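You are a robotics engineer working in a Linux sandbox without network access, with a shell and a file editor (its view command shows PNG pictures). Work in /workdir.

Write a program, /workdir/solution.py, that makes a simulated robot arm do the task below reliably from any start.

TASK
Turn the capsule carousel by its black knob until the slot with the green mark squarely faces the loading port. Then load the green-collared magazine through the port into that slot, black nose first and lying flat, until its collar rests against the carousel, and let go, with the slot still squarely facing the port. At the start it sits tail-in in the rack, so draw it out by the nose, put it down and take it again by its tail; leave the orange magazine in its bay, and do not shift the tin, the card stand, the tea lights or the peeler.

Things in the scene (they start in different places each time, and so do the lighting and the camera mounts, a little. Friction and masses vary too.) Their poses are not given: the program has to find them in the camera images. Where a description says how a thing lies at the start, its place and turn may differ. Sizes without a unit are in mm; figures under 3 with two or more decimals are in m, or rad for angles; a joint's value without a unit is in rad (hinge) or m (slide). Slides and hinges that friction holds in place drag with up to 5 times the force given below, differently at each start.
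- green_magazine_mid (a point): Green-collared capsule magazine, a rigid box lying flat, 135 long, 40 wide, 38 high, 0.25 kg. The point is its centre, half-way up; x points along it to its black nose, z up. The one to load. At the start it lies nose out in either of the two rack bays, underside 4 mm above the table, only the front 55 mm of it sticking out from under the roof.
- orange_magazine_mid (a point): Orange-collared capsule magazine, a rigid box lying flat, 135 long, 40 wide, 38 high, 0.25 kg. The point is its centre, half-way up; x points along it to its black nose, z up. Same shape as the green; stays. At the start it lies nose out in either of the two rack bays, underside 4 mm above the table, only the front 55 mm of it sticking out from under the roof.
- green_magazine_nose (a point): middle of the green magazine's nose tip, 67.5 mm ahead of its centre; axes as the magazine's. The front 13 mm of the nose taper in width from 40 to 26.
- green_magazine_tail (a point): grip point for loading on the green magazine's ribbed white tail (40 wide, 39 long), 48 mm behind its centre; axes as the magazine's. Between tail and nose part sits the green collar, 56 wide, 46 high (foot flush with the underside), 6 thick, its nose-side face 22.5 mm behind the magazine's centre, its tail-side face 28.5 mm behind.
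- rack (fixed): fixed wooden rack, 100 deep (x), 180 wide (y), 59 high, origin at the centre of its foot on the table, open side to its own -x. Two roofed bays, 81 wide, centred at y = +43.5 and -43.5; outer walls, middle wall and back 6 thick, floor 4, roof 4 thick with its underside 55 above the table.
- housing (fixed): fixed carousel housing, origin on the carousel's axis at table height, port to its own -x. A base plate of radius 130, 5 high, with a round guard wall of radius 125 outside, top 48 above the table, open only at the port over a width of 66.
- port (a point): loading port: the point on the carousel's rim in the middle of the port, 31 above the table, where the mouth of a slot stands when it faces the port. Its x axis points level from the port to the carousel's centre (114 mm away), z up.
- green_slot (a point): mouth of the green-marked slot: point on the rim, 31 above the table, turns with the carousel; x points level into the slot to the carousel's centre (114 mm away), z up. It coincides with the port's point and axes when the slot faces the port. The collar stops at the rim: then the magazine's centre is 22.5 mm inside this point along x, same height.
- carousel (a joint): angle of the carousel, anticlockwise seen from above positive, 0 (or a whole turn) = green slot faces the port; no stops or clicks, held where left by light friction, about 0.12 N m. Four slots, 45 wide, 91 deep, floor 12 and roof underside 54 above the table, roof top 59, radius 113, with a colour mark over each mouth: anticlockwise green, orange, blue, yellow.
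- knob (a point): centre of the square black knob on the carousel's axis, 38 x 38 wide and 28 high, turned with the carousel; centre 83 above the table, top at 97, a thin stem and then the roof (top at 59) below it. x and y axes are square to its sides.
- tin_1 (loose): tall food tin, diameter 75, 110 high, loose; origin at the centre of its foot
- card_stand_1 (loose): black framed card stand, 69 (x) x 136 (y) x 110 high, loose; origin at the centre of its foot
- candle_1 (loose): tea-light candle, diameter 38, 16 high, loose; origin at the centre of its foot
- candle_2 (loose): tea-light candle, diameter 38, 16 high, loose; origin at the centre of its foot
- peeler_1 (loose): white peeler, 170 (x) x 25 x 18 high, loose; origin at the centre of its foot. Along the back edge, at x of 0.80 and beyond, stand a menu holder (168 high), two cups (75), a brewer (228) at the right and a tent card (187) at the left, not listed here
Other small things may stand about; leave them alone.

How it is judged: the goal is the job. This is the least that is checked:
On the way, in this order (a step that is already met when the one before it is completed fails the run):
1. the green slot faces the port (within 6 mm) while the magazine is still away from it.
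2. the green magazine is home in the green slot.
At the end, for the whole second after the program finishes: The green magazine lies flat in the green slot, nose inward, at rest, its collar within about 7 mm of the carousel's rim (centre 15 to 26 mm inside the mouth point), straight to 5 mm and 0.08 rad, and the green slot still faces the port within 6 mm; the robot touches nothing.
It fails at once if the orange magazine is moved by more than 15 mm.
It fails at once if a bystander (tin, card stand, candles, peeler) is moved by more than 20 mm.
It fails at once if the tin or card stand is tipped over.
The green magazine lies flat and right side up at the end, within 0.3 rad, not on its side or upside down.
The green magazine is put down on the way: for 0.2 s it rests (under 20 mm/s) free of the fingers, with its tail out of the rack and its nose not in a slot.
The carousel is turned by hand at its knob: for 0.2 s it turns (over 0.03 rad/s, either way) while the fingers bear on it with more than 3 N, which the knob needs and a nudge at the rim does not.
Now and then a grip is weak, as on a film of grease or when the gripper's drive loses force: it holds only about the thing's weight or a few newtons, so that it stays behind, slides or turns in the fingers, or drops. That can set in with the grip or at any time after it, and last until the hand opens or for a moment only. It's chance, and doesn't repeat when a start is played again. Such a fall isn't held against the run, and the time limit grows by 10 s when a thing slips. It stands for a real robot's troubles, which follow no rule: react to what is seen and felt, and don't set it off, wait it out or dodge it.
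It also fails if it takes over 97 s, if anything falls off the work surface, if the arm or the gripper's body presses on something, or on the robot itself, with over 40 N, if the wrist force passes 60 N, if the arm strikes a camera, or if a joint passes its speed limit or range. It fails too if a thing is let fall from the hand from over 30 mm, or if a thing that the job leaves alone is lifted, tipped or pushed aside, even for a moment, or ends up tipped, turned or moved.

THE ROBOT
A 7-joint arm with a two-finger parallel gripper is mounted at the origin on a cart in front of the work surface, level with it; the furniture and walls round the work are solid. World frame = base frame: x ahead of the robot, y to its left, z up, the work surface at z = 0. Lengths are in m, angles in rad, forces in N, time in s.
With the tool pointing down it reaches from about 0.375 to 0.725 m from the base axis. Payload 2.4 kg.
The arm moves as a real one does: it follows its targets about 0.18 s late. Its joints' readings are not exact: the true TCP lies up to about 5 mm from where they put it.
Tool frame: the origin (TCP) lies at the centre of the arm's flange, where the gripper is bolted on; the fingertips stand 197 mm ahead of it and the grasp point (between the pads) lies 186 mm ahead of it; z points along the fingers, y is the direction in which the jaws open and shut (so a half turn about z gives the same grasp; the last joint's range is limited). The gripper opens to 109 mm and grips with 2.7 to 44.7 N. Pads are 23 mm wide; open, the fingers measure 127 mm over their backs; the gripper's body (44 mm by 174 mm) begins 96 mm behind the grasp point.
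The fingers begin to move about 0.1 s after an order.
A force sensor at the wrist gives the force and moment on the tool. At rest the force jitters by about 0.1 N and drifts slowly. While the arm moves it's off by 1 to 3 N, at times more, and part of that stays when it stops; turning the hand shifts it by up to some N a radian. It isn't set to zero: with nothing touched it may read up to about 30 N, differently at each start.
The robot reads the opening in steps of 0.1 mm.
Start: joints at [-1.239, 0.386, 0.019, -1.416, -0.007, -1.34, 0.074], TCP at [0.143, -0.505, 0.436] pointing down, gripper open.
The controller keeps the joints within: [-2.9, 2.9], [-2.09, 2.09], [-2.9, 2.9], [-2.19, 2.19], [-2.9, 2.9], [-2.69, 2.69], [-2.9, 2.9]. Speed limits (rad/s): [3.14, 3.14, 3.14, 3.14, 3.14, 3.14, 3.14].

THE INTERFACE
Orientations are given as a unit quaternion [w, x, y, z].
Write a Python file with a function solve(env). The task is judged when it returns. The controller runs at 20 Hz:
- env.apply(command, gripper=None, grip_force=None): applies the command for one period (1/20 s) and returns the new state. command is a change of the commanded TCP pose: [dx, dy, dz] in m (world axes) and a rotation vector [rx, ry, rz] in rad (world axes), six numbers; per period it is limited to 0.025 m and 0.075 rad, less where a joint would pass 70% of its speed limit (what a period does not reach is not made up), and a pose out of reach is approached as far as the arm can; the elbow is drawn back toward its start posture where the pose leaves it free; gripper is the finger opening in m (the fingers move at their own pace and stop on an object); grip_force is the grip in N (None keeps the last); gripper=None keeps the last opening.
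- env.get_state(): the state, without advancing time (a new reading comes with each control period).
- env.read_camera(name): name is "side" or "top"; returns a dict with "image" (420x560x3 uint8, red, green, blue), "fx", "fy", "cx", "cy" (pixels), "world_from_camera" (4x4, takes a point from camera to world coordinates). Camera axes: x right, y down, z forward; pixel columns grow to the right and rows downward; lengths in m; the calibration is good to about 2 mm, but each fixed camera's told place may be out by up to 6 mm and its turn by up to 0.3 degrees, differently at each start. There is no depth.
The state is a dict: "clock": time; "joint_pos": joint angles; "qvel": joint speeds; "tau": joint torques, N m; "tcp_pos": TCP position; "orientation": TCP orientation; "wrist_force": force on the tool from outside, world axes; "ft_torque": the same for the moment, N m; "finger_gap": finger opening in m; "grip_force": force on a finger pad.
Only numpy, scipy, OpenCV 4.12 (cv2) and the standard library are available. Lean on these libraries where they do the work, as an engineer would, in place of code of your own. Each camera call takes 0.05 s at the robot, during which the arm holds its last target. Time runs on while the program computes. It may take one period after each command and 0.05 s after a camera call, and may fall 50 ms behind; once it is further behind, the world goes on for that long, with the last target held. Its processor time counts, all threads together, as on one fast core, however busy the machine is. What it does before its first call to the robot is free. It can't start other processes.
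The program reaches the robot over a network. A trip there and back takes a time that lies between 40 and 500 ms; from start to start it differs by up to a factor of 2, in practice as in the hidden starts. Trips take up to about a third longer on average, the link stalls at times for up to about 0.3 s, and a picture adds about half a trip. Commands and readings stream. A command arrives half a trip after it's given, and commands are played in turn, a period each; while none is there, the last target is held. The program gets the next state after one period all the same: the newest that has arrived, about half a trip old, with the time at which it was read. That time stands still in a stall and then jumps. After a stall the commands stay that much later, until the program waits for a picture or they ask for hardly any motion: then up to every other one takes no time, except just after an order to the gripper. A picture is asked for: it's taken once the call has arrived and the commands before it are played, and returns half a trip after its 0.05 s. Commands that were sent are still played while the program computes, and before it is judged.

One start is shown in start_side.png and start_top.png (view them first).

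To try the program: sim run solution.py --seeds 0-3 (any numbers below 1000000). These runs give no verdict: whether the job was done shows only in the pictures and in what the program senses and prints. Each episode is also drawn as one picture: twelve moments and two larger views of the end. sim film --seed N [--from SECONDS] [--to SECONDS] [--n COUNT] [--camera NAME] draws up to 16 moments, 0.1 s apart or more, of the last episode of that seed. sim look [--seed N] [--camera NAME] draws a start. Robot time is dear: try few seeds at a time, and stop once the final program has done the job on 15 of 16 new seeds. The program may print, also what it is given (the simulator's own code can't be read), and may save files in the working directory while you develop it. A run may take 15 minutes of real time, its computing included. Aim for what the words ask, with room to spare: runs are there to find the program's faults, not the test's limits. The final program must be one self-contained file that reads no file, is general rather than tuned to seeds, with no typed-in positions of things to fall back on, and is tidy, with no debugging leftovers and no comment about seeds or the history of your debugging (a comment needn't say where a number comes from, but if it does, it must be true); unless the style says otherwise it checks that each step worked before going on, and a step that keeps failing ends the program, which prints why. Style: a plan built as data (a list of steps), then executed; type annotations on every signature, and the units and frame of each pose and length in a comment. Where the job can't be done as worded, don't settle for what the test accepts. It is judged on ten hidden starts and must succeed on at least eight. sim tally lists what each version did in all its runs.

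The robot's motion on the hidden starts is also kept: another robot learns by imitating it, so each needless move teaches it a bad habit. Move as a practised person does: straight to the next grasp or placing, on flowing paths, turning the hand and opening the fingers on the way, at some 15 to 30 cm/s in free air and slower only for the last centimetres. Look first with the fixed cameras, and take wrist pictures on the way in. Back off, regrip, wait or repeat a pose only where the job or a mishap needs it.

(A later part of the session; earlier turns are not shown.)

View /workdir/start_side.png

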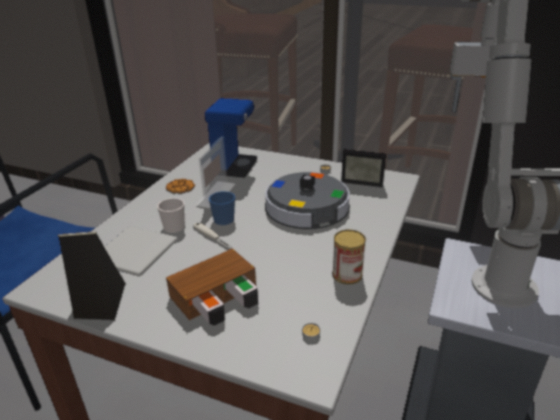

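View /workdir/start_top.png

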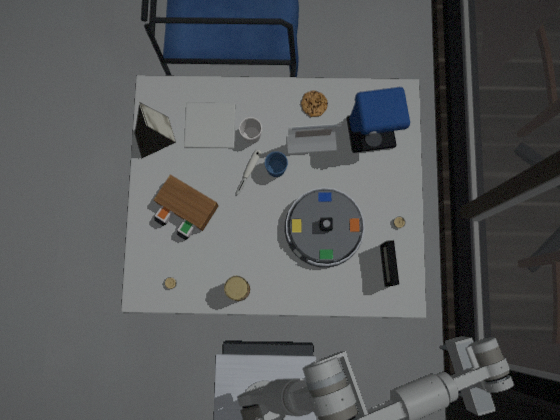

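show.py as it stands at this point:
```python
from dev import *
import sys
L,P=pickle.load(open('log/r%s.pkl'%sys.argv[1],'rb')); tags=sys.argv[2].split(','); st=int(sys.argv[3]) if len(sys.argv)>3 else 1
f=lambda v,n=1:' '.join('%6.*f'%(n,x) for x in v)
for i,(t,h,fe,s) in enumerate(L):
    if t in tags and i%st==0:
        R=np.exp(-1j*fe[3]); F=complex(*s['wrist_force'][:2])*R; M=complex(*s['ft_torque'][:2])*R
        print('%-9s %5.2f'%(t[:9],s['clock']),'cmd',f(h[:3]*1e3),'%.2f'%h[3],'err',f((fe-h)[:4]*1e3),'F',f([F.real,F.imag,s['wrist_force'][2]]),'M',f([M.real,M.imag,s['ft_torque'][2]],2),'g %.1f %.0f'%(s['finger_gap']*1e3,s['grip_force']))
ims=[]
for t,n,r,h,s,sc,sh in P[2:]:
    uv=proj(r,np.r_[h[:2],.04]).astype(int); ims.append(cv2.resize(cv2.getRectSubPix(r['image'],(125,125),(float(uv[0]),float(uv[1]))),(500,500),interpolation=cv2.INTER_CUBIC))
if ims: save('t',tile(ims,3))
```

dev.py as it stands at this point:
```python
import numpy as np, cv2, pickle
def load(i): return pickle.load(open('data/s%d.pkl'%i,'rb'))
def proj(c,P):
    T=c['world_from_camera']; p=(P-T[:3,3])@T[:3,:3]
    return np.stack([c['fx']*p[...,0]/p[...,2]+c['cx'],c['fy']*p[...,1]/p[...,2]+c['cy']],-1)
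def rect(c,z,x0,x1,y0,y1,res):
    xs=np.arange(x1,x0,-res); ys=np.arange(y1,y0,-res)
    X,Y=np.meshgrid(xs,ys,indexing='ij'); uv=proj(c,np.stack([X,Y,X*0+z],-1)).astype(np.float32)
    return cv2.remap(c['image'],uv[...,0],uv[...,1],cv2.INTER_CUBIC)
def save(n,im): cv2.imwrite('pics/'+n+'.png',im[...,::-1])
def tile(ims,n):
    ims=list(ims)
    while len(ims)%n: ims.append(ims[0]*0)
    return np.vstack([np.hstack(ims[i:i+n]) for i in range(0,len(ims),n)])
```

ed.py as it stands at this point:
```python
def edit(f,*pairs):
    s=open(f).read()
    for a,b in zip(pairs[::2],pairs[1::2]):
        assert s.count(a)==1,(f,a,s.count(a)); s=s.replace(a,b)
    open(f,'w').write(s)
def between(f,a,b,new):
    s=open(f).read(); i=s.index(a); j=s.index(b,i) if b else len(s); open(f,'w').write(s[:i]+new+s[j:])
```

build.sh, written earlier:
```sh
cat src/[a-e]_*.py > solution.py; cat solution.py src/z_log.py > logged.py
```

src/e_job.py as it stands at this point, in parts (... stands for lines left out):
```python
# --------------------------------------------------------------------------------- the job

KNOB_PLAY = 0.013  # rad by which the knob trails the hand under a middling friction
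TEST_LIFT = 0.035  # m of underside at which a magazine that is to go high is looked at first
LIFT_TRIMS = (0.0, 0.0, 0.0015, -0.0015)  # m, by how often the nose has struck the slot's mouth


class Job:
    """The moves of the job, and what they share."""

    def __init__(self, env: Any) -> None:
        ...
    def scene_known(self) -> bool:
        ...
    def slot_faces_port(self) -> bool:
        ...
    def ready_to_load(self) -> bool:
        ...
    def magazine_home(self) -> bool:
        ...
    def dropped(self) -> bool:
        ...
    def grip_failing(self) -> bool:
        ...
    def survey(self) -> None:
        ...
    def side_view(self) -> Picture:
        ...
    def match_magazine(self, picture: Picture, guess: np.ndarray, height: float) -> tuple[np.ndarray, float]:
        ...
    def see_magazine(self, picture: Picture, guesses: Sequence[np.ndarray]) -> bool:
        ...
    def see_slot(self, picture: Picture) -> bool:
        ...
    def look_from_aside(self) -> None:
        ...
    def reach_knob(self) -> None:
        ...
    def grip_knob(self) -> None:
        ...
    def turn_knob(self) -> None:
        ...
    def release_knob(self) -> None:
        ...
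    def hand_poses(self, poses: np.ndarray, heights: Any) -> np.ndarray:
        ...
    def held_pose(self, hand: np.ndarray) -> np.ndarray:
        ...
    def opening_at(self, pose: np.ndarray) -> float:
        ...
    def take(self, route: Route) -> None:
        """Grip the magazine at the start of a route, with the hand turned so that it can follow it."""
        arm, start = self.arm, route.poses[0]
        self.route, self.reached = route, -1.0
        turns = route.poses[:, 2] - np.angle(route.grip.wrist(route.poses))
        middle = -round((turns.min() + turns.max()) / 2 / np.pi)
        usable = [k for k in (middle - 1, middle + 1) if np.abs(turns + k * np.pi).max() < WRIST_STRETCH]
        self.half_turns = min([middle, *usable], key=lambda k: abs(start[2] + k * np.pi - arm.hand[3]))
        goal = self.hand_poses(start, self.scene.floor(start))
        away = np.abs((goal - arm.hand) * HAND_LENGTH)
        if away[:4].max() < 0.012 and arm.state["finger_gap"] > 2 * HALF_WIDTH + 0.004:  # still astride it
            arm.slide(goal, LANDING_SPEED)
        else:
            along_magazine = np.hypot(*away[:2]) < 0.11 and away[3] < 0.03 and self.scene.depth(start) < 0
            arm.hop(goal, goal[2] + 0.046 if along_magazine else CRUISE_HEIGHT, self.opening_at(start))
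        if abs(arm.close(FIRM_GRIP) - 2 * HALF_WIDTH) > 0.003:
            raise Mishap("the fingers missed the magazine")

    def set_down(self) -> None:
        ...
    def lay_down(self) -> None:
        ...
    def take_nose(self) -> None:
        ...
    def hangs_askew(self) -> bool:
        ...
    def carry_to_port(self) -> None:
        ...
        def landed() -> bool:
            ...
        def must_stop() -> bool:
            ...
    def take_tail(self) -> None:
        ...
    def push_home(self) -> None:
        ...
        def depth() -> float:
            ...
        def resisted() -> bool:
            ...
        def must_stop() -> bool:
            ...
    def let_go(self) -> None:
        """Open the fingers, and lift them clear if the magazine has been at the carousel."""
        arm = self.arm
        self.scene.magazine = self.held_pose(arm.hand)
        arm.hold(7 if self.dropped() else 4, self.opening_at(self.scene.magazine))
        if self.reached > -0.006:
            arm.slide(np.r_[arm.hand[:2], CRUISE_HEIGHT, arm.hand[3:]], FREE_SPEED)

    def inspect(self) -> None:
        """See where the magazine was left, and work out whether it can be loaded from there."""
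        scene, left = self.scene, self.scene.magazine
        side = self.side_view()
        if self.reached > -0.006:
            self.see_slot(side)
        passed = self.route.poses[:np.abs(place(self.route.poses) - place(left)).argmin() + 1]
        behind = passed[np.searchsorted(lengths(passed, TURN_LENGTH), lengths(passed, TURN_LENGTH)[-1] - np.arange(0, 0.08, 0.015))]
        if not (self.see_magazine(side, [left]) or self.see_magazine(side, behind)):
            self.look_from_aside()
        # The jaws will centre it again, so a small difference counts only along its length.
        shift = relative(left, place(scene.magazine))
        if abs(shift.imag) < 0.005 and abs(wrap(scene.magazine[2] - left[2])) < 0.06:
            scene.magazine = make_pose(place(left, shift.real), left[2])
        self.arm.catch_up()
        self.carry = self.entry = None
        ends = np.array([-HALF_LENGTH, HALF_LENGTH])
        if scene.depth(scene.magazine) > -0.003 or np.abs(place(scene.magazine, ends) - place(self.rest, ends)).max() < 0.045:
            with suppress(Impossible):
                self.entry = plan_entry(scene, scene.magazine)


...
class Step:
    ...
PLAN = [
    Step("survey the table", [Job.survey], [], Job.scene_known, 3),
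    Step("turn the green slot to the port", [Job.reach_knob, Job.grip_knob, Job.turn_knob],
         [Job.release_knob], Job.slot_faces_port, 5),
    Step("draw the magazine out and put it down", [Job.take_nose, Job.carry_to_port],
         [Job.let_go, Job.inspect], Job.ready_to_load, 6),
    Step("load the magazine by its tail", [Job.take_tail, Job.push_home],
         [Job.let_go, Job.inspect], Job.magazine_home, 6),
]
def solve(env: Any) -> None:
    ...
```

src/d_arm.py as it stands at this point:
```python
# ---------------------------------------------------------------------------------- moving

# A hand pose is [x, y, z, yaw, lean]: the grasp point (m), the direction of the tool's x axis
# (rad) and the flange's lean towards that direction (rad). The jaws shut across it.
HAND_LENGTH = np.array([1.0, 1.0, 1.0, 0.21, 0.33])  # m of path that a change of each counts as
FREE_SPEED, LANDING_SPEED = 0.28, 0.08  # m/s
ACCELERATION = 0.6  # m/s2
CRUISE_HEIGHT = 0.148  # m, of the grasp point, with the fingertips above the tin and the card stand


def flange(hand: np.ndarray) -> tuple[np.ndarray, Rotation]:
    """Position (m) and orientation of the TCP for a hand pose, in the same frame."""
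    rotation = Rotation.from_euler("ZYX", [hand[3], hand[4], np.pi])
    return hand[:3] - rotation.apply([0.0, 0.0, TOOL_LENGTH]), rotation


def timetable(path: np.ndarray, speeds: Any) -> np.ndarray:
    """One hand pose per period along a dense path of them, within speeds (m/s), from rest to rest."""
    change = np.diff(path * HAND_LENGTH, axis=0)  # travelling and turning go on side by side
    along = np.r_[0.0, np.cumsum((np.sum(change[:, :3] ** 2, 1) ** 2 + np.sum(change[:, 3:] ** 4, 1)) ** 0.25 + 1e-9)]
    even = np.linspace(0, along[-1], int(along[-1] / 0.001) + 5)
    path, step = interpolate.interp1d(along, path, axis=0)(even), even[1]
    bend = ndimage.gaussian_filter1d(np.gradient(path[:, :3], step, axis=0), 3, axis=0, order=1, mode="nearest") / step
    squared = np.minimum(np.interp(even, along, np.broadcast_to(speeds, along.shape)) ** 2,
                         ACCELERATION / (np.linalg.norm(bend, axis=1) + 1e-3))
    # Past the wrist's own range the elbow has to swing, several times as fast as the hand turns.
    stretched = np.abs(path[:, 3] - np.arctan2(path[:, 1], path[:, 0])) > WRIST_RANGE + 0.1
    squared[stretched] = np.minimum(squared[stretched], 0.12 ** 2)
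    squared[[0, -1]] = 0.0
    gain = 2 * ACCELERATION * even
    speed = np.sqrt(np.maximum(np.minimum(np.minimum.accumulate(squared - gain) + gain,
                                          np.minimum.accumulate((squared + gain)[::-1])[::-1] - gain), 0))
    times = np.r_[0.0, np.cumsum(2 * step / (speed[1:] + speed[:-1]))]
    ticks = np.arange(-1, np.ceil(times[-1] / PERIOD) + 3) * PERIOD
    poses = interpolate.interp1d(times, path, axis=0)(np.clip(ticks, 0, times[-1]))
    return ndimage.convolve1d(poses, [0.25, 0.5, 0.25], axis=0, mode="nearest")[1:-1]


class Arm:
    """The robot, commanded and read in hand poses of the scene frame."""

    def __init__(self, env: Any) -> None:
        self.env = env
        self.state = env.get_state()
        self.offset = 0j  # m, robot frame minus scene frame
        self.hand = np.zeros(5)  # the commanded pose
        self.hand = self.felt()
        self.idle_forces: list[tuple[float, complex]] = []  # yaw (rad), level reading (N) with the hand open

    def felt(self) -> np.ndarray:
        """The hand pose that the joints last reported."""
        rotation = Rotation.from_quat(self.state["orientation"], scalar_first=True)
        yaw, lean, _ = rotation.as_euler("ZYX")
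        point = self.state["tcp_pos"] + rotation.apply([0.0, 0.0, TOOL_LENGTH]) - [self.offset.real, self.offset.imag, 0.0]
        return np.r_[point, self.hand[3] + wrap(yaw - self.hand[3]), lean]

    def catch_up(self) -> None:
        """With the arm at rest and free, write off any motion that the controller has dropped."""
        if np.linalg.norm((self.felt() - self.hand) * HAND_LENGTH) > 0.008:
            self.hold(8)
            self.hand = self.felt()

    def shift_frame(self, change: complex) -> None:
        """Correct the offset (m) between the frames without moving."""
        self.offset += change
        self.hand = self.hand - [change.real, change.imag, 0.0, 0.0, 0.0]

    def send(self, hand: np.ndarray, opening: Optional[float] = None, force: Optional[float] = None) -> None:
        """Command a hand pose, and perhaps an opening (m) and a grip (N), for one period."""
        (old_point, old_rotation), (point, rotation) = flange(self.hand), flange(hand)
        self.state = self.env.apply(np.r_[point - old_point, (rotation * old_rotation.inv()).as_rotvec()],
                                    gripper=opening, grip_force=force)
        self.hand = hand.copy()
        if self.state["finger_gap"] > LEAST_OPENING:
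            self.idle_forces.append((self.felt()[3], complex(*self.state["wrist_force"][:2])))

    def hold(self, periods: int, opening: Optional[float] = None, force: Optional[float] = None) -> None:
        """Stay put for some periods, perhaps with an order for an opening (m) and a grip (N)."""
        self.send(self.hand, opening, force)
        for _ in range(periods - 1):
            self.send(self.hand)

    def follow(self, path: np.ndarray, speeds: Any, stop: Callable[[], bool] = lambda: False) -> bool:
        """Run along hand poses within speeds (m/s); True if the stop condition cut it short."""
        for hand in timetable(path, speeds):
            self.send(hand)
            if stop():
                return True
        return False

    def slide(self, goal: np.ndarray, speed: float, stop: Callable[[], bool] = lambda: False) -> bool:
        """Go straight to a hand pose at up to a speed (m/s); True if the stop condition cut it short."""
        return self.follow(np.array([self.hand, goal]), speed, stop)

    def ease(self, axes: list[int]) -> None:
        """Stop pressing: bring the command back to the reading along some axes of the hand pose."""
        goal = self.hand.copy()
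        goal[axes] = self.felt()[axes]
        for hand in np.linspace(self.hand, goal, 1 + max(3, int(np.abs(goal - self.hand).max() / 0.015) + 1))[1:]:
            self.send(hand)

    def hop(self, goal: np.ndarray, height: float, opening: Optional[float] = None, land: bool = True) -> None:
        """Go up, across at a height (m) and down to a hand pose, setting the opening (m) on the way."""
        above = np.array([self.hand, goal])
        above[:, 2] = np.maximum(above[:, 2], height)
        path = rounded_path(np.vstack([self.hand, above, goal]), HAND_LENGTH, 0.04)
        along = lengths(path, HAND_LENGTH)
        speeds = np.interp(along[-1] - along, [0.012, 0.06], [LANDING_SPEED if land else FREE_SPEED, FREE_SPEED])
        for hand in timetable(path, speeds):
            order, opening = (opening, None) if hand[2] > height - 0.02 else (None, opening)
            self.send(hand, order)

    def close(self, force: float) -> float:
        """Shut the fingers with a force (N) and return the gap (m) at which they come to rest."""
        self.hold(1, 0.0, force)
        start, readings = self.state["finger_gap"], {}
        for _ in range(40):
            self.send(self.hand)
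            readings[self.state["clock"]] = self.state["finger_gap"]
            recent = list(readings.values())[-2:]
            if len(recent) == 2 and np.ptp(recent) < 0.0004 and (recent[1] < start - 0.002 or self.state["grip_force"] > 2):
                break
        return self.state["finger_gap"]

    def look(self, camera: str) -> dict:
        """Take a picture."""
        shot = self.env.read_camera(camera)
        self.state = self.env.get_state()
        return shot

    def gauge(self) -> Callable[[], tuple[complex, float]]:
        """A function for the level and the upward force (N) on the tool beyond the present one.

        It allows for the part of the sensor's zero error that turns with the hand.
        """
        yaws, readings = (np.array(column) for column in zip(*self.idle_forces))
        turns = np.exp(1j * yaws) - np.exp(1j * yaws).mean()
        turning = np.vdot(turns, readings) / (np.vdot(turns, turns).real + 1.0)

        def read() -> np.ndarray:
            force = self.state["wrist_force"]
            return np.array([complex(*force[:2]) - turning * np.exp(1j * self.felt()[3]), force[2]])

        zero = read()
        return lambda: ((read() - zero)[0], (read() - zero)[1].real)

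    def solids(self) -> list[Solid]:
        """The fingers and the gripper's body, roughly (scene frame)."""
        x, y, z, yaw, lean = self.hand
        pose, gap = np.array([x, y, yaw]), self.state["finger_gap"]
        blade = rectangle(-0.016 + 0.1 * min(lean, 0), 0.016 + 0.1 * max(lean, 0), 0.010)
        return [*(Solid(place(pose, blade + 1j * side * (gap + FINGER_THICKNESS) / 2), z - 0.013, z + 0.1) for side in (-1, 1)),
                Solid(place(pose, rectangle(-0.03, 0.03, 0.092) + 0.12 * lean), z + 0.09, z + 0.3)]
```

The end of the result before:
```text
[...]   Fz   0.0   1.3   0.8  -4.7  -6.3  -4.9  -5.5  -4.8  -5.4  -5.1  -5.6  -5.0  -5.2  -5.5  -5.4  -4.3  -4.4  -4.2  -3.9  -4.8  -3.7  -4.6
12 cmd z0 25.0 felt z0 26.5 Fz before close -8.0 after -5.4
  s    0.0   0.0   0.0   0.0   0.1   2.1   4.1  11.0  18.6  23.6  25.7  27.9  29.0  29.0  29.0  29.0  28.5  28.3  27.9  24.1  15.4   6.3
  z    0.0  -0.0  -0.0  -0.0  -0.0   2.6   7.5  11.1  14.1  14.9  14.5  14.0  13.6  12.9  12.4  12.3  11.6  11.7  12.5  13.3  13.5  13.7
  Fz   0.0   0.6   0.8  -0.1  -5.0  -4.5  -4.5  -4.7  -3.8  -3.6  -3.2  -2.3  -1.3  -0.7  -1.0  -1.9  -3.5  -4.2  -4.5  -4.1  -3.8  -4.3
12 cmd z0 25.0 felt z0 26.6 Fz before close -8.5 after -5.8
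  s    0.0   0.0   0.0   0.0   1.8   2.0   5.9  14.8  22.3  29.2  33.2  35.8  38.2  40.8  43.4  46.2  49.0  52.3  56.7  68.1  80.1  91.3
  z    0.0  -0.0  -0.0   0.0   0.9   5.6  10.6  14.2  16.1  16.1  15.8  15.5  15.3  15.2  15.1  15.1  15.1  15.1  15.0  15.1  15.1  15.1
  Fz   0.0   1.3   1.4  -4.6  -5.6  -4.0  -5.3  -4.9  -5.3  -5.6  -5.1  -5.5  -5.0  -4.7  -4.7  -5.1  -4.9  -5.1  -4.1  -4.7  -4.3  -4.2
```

```bash
cd /workdir && export OMP_NUM_THREADS=1; python show.py 12 push_home 1 | head -42; python show.py 11 push_home 1 | head -32
```

```text
push_home 31.09 cmd  494.0   21.9   25.0 2.22 err   -1.3   -0.6    1.4   -0.3 F  -13.4  -11.2   -3.8 M   0.38  -0.04  -0.54 g 39.8 44
push_home 31.15 cmd  494.0   21.9   25.2 2.22 err   -1.3   -0.6    1.2   -0.3 F  -13.2  -10.9   -3.4 M   0.34  -0.03  -0.54 g 40.0 44
push_home 31.19 cmd  494.0   21.9   26.2 2.22 err   -1.4   -0.5    0.1   -1.2 F  -13.2  -10.9   -3.9 M   0.38  -0.02  -0.53 g 40.0 44
push_home 31.25 cmd  494.0   21.9   28.4 2.22 err   -1.4   -0.6   -2.1   -1.3 F  -13.3  -10.6   -5.0 M   0.38   0.00  -0.54 g 40.0 44
push_home 31.30 cmd  494.3   21.6   31.4 2.22 err   -1.6   -0.2   -5.1   -1.2 F  -13.4  -10.7   -7.7 M   0.39   0.04  -0.53 g 40.0 44
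push_home 31.34 cmd  495.3   20.3   34.3 2.22 err   -2.6    1.1   -8.0   -1.2 F  -13.5  -10.6   -9.7 M   0.37   0.01  -0.54 g 40.0 44
push_home 31.39 cmd  497.1   17.9   36.6 2.22 err   -4.4    3.4  -10.2   -1.2 F  -13.6  -10.9  -10.2 M   0.32   0.01  -0.53 g 40.0 44
push_home 31.44 cmd  499.2   15.1   38.1 2.22 err   -6.6    6.1  -11.3   -0.2 F  -13.1  -10.5  -10.6 M   0.34  -0.05  -0.52 g 40.0 44
push_home 31.50 cmd  501.3   12.3   38.9 2.22 err   -9.2    8.6  -11.0    2.6 F  -13.3  -10.6  -10.5 M   0.36  -0.05  -0.54 g 40.0 44
push_home 31.54 cmd  503.2    9.8   39.0 2.22 err  -10.8   10.6   -8.7    3.0 F  -13.5  -11.5  -10.2 M   0.34  -0.06  -0.55 g 40.0 44
push_home 31.59 cmd  504.8    7.7   39.0 2.22 err  -11.8   12.2   -6.6    2.6 F  -12.3  -11.1  -10.4 M   0.37  -0.18  -0.54 g 40.0 44
push_home 31.64 cmd  506.1    6.0   39.0 2.22 err  -11.6   12.8   -4.4    1.7 F  -12.1  -11.6   -9.8 M   0.35  -0.12  -0.53 g 40.0 44
push_home 31.69 cmd  507.2    4.6   39.0 2.22 err  -10.3   12.0   -2.6    2.4 F  -12.4  -10.4   -9.9 M   0.37  -0.12  -0.54 g 40.0 44
push_home 31.74 cmd  508.1    3.3   39.0 2.22 err   -9.1   10.6   -1.0    2.3 F  -12.8  -10.6  -10.3 M   0.36  -0.11  -0.54 g 40.0 44
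push_home 31.79 cmd  509.0    2.2   39.0 2.22 err   -7.8    9.2    0.4    1.5 F  -13.4  -10.4   -9.9 M   0.36  -0.11  -0.53 g 40.0 44
push_home 31.85 cmd  509.8    1.1   39.0 2.22 err   -6.7    8.0    1.6    0.9 F  -13.0  -10.9   -9.9 M   0.35  -0.11  -0.54 g 40.0 44
push_home 31.89 cmd  510.7   -0.0   39.0 2.22 err   -5.7    6.7    2.3    0.6 F  -12.8  -10.3   -9.9 M   0.35  -0.11  -0.53 g 40.0 44
push_home 31.95 cmd  511.5   -1.1   39.0 2.22 err   -5.6    6.2    2.4    0.7 F   -9.7   -9.7   -8.2 M   0.45  -0.74  -0.53 g 40.0 44
push_home 31.99 cmd  512.4   -2.3   39.0 2.22 err   -6.4    7.0    2.1    2.8 F   -7.4  -11.0   -7.2 M   0.39  -1.20  -0.57 g 40.0 44
push_home 32.04 cmd  513.2   -3.4   39.0 2.22 err   -6.8    8.3    1.9   -0.8 F   -7.5  -10.8   -8.1 M   0.44  -1.22  -0.58 g 40.0 44
push_home 32.09 cmd  514.1   -4.5   39.0 2.22 err   -7.2    8.8    1.5    0.6 F   -7.5  -10.7   -7.6 M   0.46  -1.21  -0.58 g 40.0 44
push_home 32.14 cmd  514.9   -5.6   39.0 2.22 err   -7.3    8.9    1.4    1.0 F   -7.1  -10.4   -7.5 M   0.45  -1.21  -0.58 g 40.0 44
push_home 32.19 cmd  515.7   -6.7   39.0 2.22 err   -7.3    9.0    1.3    1.2 F   -6.1  -10.4   -7.3 M   0.45  -1.50  -0.58 g 40.0 44
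push_home 32.24 cmd  516.6   -7.8   39.0 2.22 err   -7.5    9.2    1.3    0.6 F   -4.1  -10.4   -6.4 M   0.48  -1.85  -0.60 g 40.0 44
push_home 32.30 cmd  514.1   -4.8   39.0 2.22 err   -4.9    6.1    1.1    0.6 F   -2.0  -10.2   -5.6 M   0.53  -2.25  -0.62 g 40.0 44
push_home 32.34 cmd  511.6   -1.7   39.0 2.22 err   -2.3    3.0    0.8    0.6 F   -0.8  -10.1   -5.2 M   0.55  -2.54  -0.64 g 40.0 44
push_home 32.39 cmd  509.1    1.3   39.0 2.22 err    0.2   -0.1    0.7    0.6 F   -0.9  -10.2   -5.8 M   0.54  -2.52  -0.63 g 40.0 44
push_home 32.44 cmd  509.1    1.5   39.0 2.22 err    0.2   -0.2    0.5    0.8 F   -2.1  -10.2   -6.0 M   0.54  -2.37  -0.63 g 40.0 44
push_home 32.49 cmd  508.8    2.2   39.0 2.22 err    0.5   -1.0    0.6    0.8 F   -4.8   -9.4   -6.9 M   0.58  -1.85  -0.64 g 40.0 44
push_home 32.54 cmd  507.6    4.0   39.0 2.22 err    1.6   -2.6    0.3    0.3 F   -7.4   -9.9   -7.9 M   0.49  -1.30  -0.61 g 40.0 44
push_home 32.59 cmd  505.6    6.7   39.0 2.22 err    3.5   -5.1   -0.0    0.8 F   -9.1  -10.2   -9.0 M   0.42  -0.96  -0.57 g 40.0 44
push_home 32.65 cmd  503.2    9.8   39.0 2.22 err    5.7   -8.2   -0.1    0.8 F  -11.3  -10.6   -9.8 M   0.36  -0.56  -0.54 g 40.0 44
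push_home 32.69 cmd  500.8   13.0   39.0 2.22 err    8.0  -11.3   -0.1    0.6 F  -13.3  -10.9  -10.7 M   0.33  -0.15  -0.53 g 40.0 44
push_home 32.74 cmd  498.4   16.2   39.0 2.22 err   10.2  -14.5    0.1    1.1 F  -13.2  -11.4  -10.5 M   0.33  -0.12  -0.54 g 40.0 44
push_home 32.79 cmd  496.1   19.3   39.0 2.22 err   11.9  -17.0    0.4    1.6 F  -13.5  -11.7  -10.4 M   0.27  -0.07  -0.53 g 40.0 44
push_home 32.84 cmd  494.1   21.8   39.0 2.22 err   12.6  -18.8    0.6   -2.6 F  -13.9  -10.1  -10.1 M   0.39  -0.01  -0.53 g 40.0 44
push_home 32.89 cmd  492.9   23.5   39.0 2.22 err   11.1  -18.7    0.8   -7.4 F  -12.4   -9.9   -9.2 M   0.43  -0.06  -0.53 g 40.0 44
push_home 32.95 cmd  492.4   24.1   39.0 2.22 err    8.1  -15.5    0.9   -4.7 F  -12.7  -11.0  -10.2 M   0.35  -0.09  -0.54 g 40.0 44
push_home 33.00 cmd  492.3   24.3   39.0 2.22 err    5.6  -11.2    1.1   -5.3 F  -13.0  -10.7  -10.9 M   0.37  -0.11  -0.54 g 40.0 44
push_home 33.04 cmd  492.3   24.3   38.9 2.22 err    3.6   -7.5    1.2   -1.7 F  -12.9  -11.1  -10.2 M   0.37  -0.13  -0.54 g 40.0 44
push_home 33.09 cmd  492.3   24.3   38.6 2.22 err    2.1   -4.5    1.5   -0.6 F  -12.2  -11.8  -10.1 M   0.36  -0.19  -0.53 g 40.0 44
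push_home 33.15 cmd  492.3   24.3   38.2 2.22 err    0.8   -1.0    2.0    3.4 F  -12.6  -11.3  -10.8 M   0.32  -0.15  -0.54 g 40.0 44
push_home 21.23 cmd  433.1   -3.6   25.0 2.46 err   -0.9   -0.4    1.4    0.1 F  -23.6   -2.1    5.6 M  -0.07   0.25  -0.47 g 39.8 44
push_home 21.27 cmd  433.1   -3.6   25.2 2.46 err   -0.9   -0.4    1.2    0.1 F  -23.9   -2.2    6.8 M  -0.07   0.24  -0.47 g 39.8 44
push_home 21.32 cmd  433.1   -3.6   26.2 2.46 err   -0.9   -0.4    0.3    0.1 F  -23.8   -2.2    7.6 M  -0.06   0.23  -0.47 g 39.8 44
push_home 21.38 cmd  433.1   -3.6   28.4 2.46 err   -0.9   -0.4   -1.9    0.0 F  -23.8   -2.0    7.7 M  -0.06   0.23  -0.48 g 39.8 44
push_home 21.43 cmd  433.4   -3.9   31.4 2.46 err   -1.3   -0.2   -5.0    0.0 F  -24.0   -1.8    5.0 M  -0.04   0.27  -0.47 g 39.8 44
push_home 21.48 cmd  434.7   -4.9   34.3 2.46 err   -2.5    0.9   -7.8    0.1 F  -23.8   -2.5    0.5 M  -0.11   0.34  -0.48 g 39.8 44
push_home 21.52 cmd  437.0   -6.8   36.6 2.46 err   -5.1    2.7  -10.1    2.2 F  -23.7   -1.7    0.1 M  -0.10   0.28  -0.46 g 39.8 44
push_home 21.57 cmd  439.8   -9.0   38.1 2.46 err   -8.9    5.0  -11.3    2.7 F  -23.9   -2.0   -1.0 M  -0.12   0.16  -0.46 g 39.8 44
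push_home 21.62 cmd  442.8  -11.5   38.9 2.46 err  -13.0    7.3  -10.9    2.3 F  -22.9   -1.3   -1.1 M   0.06   0.04  -0.53 g 39.8 44
push_home 21.68 cmd  445.7  -13.9   39.0 2.46 err  -16.3    9.4   -9.0   -2.4 F  -22.8   -1.4   -1.3 M  -0.08   0.10  -0.47 g 39.8 44
push_home 21.73 cmd  448.4  -16.0   39.0 2.46 err  -16.6   10.8   -6.6    4.1 F  -23.4   -1.7   -0.7 M  -0.10   0.12  -0.47 g 39.8 44
push_home 21.77 cmd  450.6  -17.8   39.0 2.46 err  -15.8   11.3   -4.2    4.1 F  -23.4   -1.8   -0.6 M  -0.09   0.12  -0.47 g 39.8 44
push_home 21.82 cmd  452.5  -19.3   39.0 2.46 err  -14.8   10.9   -2.3    4.2 F  -23.6   -2.2   -0.4 M  -0.07   0.12  -0.47 g 39.8 44
push_home 21.88 cmd  454.0  -20.6   39.0 2.46 err  -13.3   10.0   -0.4    3.5 F  -23.7   -1.8    0.4 M  -0.09   0.16  -0.47 g 39.8 44
push_home 21.93 cmd  455.3  -21.6   39.0 2.46 err  -11.4    8.8    1.0    3.0 F  -23.4   -1.4   -0.3 M  -0.08   0.15  -0.48 g 39.8 44
push_home 21.98 cmd  456.5  -22.6   39.0 2.46 err   -9.9    7.5    1.7    2.3 F  -23.6   -1.2   -0.2 M  -0.07   0.14  -0.47 g 39.8 44
push_home 22.02 cmd  457.6  -23.5   39.0 2.46 err   -8.8    6.3    1.9    1.5 F  -24.2   -1.6   -0.6 M  -0.07   0.14  -0.48 g 39.8 44
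push_home 22.07 cmd  458.7  -24.3   39.0 2.46 err   -8.1    5.2    1.9    0.5 F  -24.1   -2.0    0.1 M  -0.08   0.14  -0.47 g 39.8 44
push_home 22.12 cmd  459.8  -25.2   39.0 2.46 err   -7.6    4.2    1.8   -0.9 F  -23.4   -2.3   -0.1 M  -0.07   0.13  -0.47 g 39.8 44
push_home 22.18 cmd  460.8  -26.1   39.0 2.46 err   -7.3    3.2    1.7   -2.5 F  -23.9   -1.2    0.2 M   0.02   0.22  -0.47 g 39.8 44
push_home 22.23 cmd  461.9  -27.0   39.0 2.46 err   -7.2    2.4    1.6   -4.7 F  -23.1   -1.6   -0.2 M  -0.07   0.12  -0.46 g 39.8 44
push_home 22.27 cmd  463.0  -27.9   39.0 2.46 err   -7.1    2.8    1.5   -5.6 F  -24.1   -2.3   -0.5 M  -0.07   0.13  -0.47 g 39.8 44
push_home 22.32 cmd  464.1  -28.7   39.0 2.46 err   -7.0    3.2    1.4   -0.8 F  -23.8   -1.9   -0.3 M  -0.06   0.13  -0.47 g 39.8 44
push_home 22.38 cmd  465.2  -29.6   39.0 2.46 err   -6.9    3.5    1.4   -0.9 F  -23.8   -2.0   -0.2 M  -0.07   0.12  -0.48 g 39.8 44
push_home 22.42 cmd  466.3  -30.5   39.0 2.46 err   -6.9    3.7    1.3   -0.4 F  -23.7   -1.9   -0.3 M  -0.07   0.13  -0.47 g 39.8 44
push_home 22.48 cmd  467.4  -31.4   39.0 2.46 err   -7.0    4.0    1.3   -0.0 F  -23.8   -1.9   -0.2 M  -0.06   0.13  -0.47 g 39.8 44
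push_home 22.52 cmd  468.5  -32.3   39.0 2.46 err   -6.8    4.0    1.2    0.3 F  -23.5   -1.7    0.2 M  -0.06   0.13  -0.48 g 39.8 44
push_home 22.57 cmd  469.6  -33.2   39.0 2.46 err   -6.9    4.2    1.2    0.5 F  -24.1   -2.3   -0.1 M  -0.07   0.12  -0.47 g 39.8 44
push_home 22.62 cmd  471.1  -34.4   39.0 2.46 err   -7.2    4.6    1.2    0.7 F  -23.5   -2.1   -0.3 M  -0.08   0.12  -0.47 g 39.8 44
push_home 22.68 cmd  473.2  -36.1   39.0 2.46 err   -8.3    5.5    1.2    0.8 F  -23.8   -2.1   -0.6 M  -0.07   0.12  -0.47 g 39.8 44
push_home 22.73 cmd  476.3  -38.7   39.0 2.46 err  -10.3    7.2    1.2    0.9 F  -23.4   -1.4   -0.7 M  -0.06   0.11  -0.48 g 39.8 44
push_home 22.77 cmd  480.4  -42.0   39.0 2.46 err  -13.2    9.6    1.2    1.0 F  -24.0   -1.3   -0.3 M  -0.06   0.11  -0.49 g 39.8 44
Traceback (most recent call last):
  File "/workdir/show.py", line 8, in <module>
    print('%-9s %5.2f'%(t[:9],s['clock']),'cmd',f(h[:3]*1e3),'%.2f'%h[3],'err',f((fe-h)[:4]*1e3),'F',f([F.real,F.imag,s['wrist_force'][2]]),'M',f([M.real,M.imag,s['ft_torque'][2]],2),'g %.1f %.0f'%(s['finger_gap']*1e3,s['grip_force']))
    ~~~~~^^^^^^^^^^^^^^^^^^^^^^^^^^^^^^^^^^^^^^^^^^^^^^^^^^^^^^^^^^^^^^^^^^^^^^^^^^^^^^^^^^^^^^^^^^^^^^^^^^^^^^^^^^^^^^^^^^^^^^^^^^^^^^^^^^^^^^^^^^^^^^^^^^^^^^^^^^^^^^^^^^^^^^^^^^^^^^^^^^^^^^^^^^^^^^^^^^^^^^^^^^^^^^^^^^^^^^^^^^^^^^^^^^
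BrokenPipeError: [Errno 32] Broken pipe
```

```bash
cd /workdir && export OMP_NUM_THREADS=1; cat > zz2.py <<'E'
from dev import *
import sys
for k in sys.argv[1:]:
    L,P=pickle.load(open('log/r%s.pkl'%k,'rb'))
    for tag in ('grip_knob','push_home'):
      idx=[i for i,l in enumerate(L) if l[0]==tag and L[i-1][0]!=tag]
      for i in idx:
        j=i
        while j<len(L) and L[j][0]==tag: j+=1
        def fm(l):
            R=np.exp(-1j*l[2][3]); s=l[3]; F=complex(*s['wrist_force'][:2])*R; M=complex(*s['ft_torque'][:2])*R
            return np.array([F.real,F.imag,s['wrist_force'][2],M.real,M.imag,s['ft_torque'][2]])
        A=np.array([fm(l) for l in L[i:j+2]]); z=A[0] if tag=='grip_knob' else A[12:16].mean(0)
        A=A-z; m=np.argmax(np.hypot(A[:,0],A[:,1])); a=A[m]
        print(k,tag,np.round(a,2),'lever x %.3f y %.3f'%(-a[4]/a[0],a[3]/a[1]))
E
python zz2.py 6 8 9 10 11 12; python show.py 12 none
```

View /workdir/pics/t.png

```text
6 grip_knob [-2.5  -3.92  5.58 -0.82  0.58 -0.04] lever x 0.234 y 0.210
6 push_home [ 9.61  0.79  1.87  0.12 -1.8   0.17] lever x 0.188 y 0.153
8 grip_knob [  0.3  -10.57   6.43  -1.98  -0.15  -0.07] lever x 0.513 y 0.187
8 push_home [11.92  0.74  3.28  0.22 -2.09  0.26] lever x 0.175 y 0.295
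9 grip_knob [-0.37 -5.15  4.2  -1.34 -0.01 -0.01] lever x -0.018 y 0.261
9 push_home [11.79  0.1   3.39 -0.12 -2.24  0.28] lever x 0.190 y -1.203
10 grip_knob [-2.38  3.73  0.87  0.79  0.3   0.01] lever x 0.126 y 0.211
10 push_home [15.68  1.05  7.98  0.14 -2.59 -0.  ] lever x 0.165 y 0.134
11 grip_knob [-5.65  9.95  4.31  1.75  1.08  0.04] lever x 0.190 y 0.176
11 push_home [13.52  1.26  5.99  0.1  -2.32  0.15] lever x 0.172 y 0.079
12 grip_knob [-3.09  7.37  1.49  0.69  0.7  -0.03] lever x 0.227 y 0.094
12 grip_knob [-0.49 -0.88 -1.34  0.04  0.   -0.01] lever x 0.006 y -0.044
12 push_home [12.1   0.43  4.76  0.19 -2.43 -0.1 ] lever x 0.200 y 0.444
12 push_home [ 2.02 -1.18  0.31 -0.14 -0.24 -0.01] lever x 0.120 y 0.118
12 push_home [13.95  1.28  3.73  0.29 -2.85 -0.13] lever x 0.204 y 0.228
12 push_home [12.76  0.7   3.19  0.17 -2.51 -0.22] lever x 0.196 y 0.239
```

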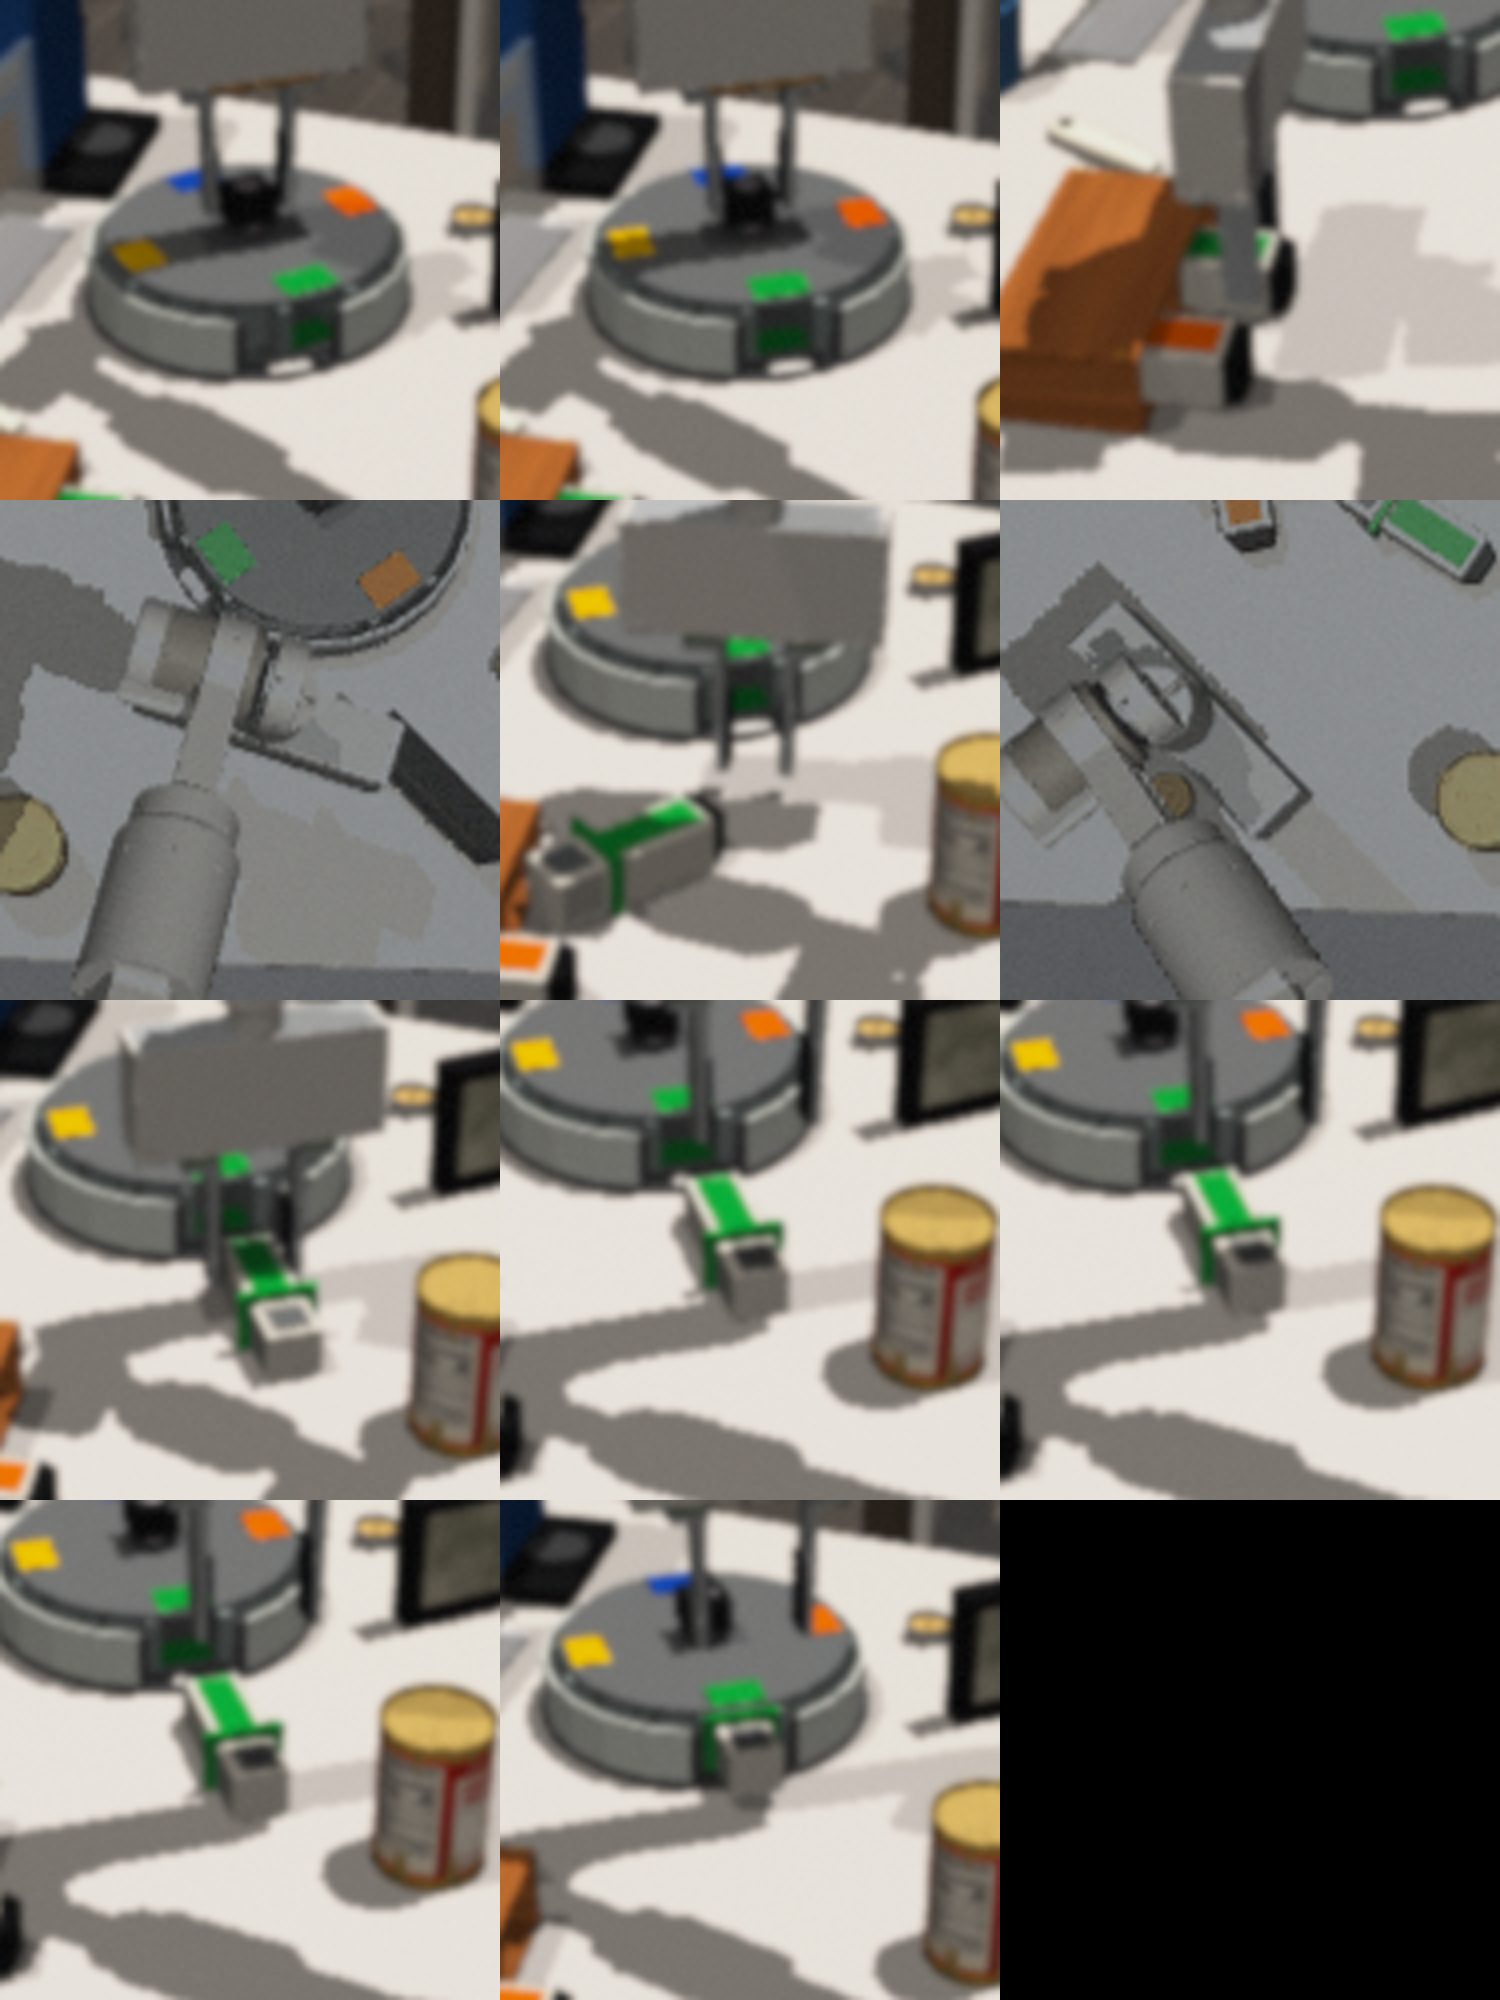

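```bash
cd /workdir && export OMP_NUM_THREADS=1; python - <<'E'
from ed import *
edit('src/e_job.py',
"""            along_magazine = np.hypot(*away[:2]) < 0.11 and away[3] < 0.03 and self.scene.depth(start) < 0
""","""            own = relative(start, complex(*arm.hand[:2]))
            along_magazine = abs(own.real) < 0.09 and abs(own.imag) < 0.012 and away[3] < 0.03 and self.scene.depth(start) < 0
""")
between('src/e_job.py','    def inspect(self)','        # The jaws will centre','''    def see_left_behind(self) -> bool:
        """Look from the side for the magazine where the hand let go of it, or a little way back."""
        side, left = self.side_view(), self.scene.magazine
        if self.reached > -0.006:
            self.see_slot(side)
        passed = self.route.poses[:np.abs(place(self.route.poses) - place(left)).argmin() + 1]
        along = lengths(passed, TURN_LENGTH)
        behind = passed[np.searchsorted(along, along[-1] - np.arange(0, 0.08, 0.015))]
        return self.see_magazine(side, [left]) or self.see_magazine(side, behind)

    def inspect(self) -> None:
        """See where the magazine was left, and work out whether it can be loaded from there."""
        arm, scene, left = self.arm, self.scene, self.scene.magazine
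        seen = self.see_left_behind()
        if not seen and arm.hand[2] < PEEK_HEIGHT - 0.02:
            arm.rise(PEEK_HEIGHT)
            arm.hold(3)
            seen = self.see_left_behind()
        if not seen:
            self.look_from_aside()
''')
edit('src/e_job.py',"        self.arm.catch_up()\n        self.carry","        arm.catch_up()\n        self.carry",
"arm.slide(np.r_[arm.hand[:2], CRUISE_HEIGHT, arm.hand[3:]], FREE_SPEED)","arm.rise(CRUISE_HEIGHT)",
"LIFT_TRIMS = (","PEEK_HEIGHT = 0.085  # m, of the grasp point, with the fingers out of the side camera's way\nLIFT_TRIMS = (")
edit('src/d_arm.py',"    def ease(self",'''    def rise(self, height: float) -> None:
        """Go straight up until the grasp point is at a height (m)."""
        self.slide(np.r_[self.hand[:2], height, self.hand[3:]], FREE_SPEED)

    def ease(self''')
E
sh build.sh; cat tplan.py | head -50; python tplan.py 3 116 129 162 171 173 185
```

View /workdir/pics/t.png

```text
import time,sys,pickle
from dev import load,save,tile,rect
exec(open('src/a_head.py').read()+open('src/b_vision.py').read()+open('src/c_plan.py').read())
S=pickle.load(open('log/scenes.pkl','rb'));ims=[]
show=[int(a) for a in sys.argv[1:]]
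def draw(i,s,paths):
    res=.0011
    im=np.clip(rect(load(i)['top'],0.02,.28,.72,-.25,.47,res)*1.3,0,255).astype(np.uint8)
    px=lambda P:np.c_[(.47-P.imag)/res,(.72-P.real)/res].round().astype(np.int32)
    ob=Obstacles(s,True)
    for c,r in zip(ob.centres,ob.radii): cv2.circle(im,tuple(px(np.array([c]))[0].tolist()),int(r/res),(0,0,255),1)
    for path,col in paths:
        for p in resample(path,TURN_LENGTH,int(lengths(path,TURN_LENGTH)[-1]/.03)+2):
            cv2.polylines(im,[px(place(p,np.r_[-.0675-.02j,NOSE_OUTLINE[[1,2,3,0]],-.0675+.02j]))],True,col,1)
    cv2.putText(im,str(i),(5,20),0,.7,(255,0,0),2);ims.append(im)
for i in show or S:
    s=Scene(**S[i]);t=time.process_time();paths=[];msg=''
    try:
        def gaps(o,r,m=None):
            d=o.distances(r.grip.shape,r.poses)+(r.heights[:,None]>o.heights+.005)
            return d[:,o.loose].min()*1e3,d[:,~o.loose].min()*1e3
        rest=choose_rest(s);e=plan_entry(s,rest);paths.append((e.poses[:-99],(255,0,255)));e.poses=e.poses[:-99];e.heights=e.heights[:-99]
        msg+='skew %3.0f lean %.2f entry %3.0f %4.1f'%(np.degrees(wrap(rest[2]-s.port[2])),e.grip.lean,*gaps(Obstacles(s,True),e))
        r=plan_carry(s,rest);p=r.poses;paths.append((p,(255,0,0)))
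        h=place(p,NOSE_GRIP);w=p[:,2]-np.pi-np.angle(h);w-=2*np.pi*np.round(w[0]/2/np.pi)
        msg+=' carry %3.0f %4.1f len %.2f wrist %.2f %.2f rmin %.3f h %.0f'%(*gaps(Obstacles(s,False),r),lengths(p,TURN_LENGTH)[-1],w.min(),w.max(),abs(h).min(),r.heights.max()*1e3)
    except Impossible as e: msg+=' XXX '+str(e)
    print(i,'%.2fs'%(time.process_time()-t),msg)
    if show: draw(i,s,paths)
if show: save('t',tile(ims,3))
3 0.04s  XXX a bystander blocks the way into the port, and it must not be moved
116 0.00s  XXX a bystander blocks the way into the port, and it must not be moved
129 0.22s  XXX a bystander blocks the way into the port, and it must not be moved
162 0.23s  XXX a bystander blocks the way into the port, and it must not be moved
171 0.21s  XXX a bystander blocks the way into the port, and it must not be moved
173 0.25s  XXX a bystander blocks the way into the port, and it must not be moved
185 0.26s  XXX a bystander blocks the way into the port, and it must not be moved
```

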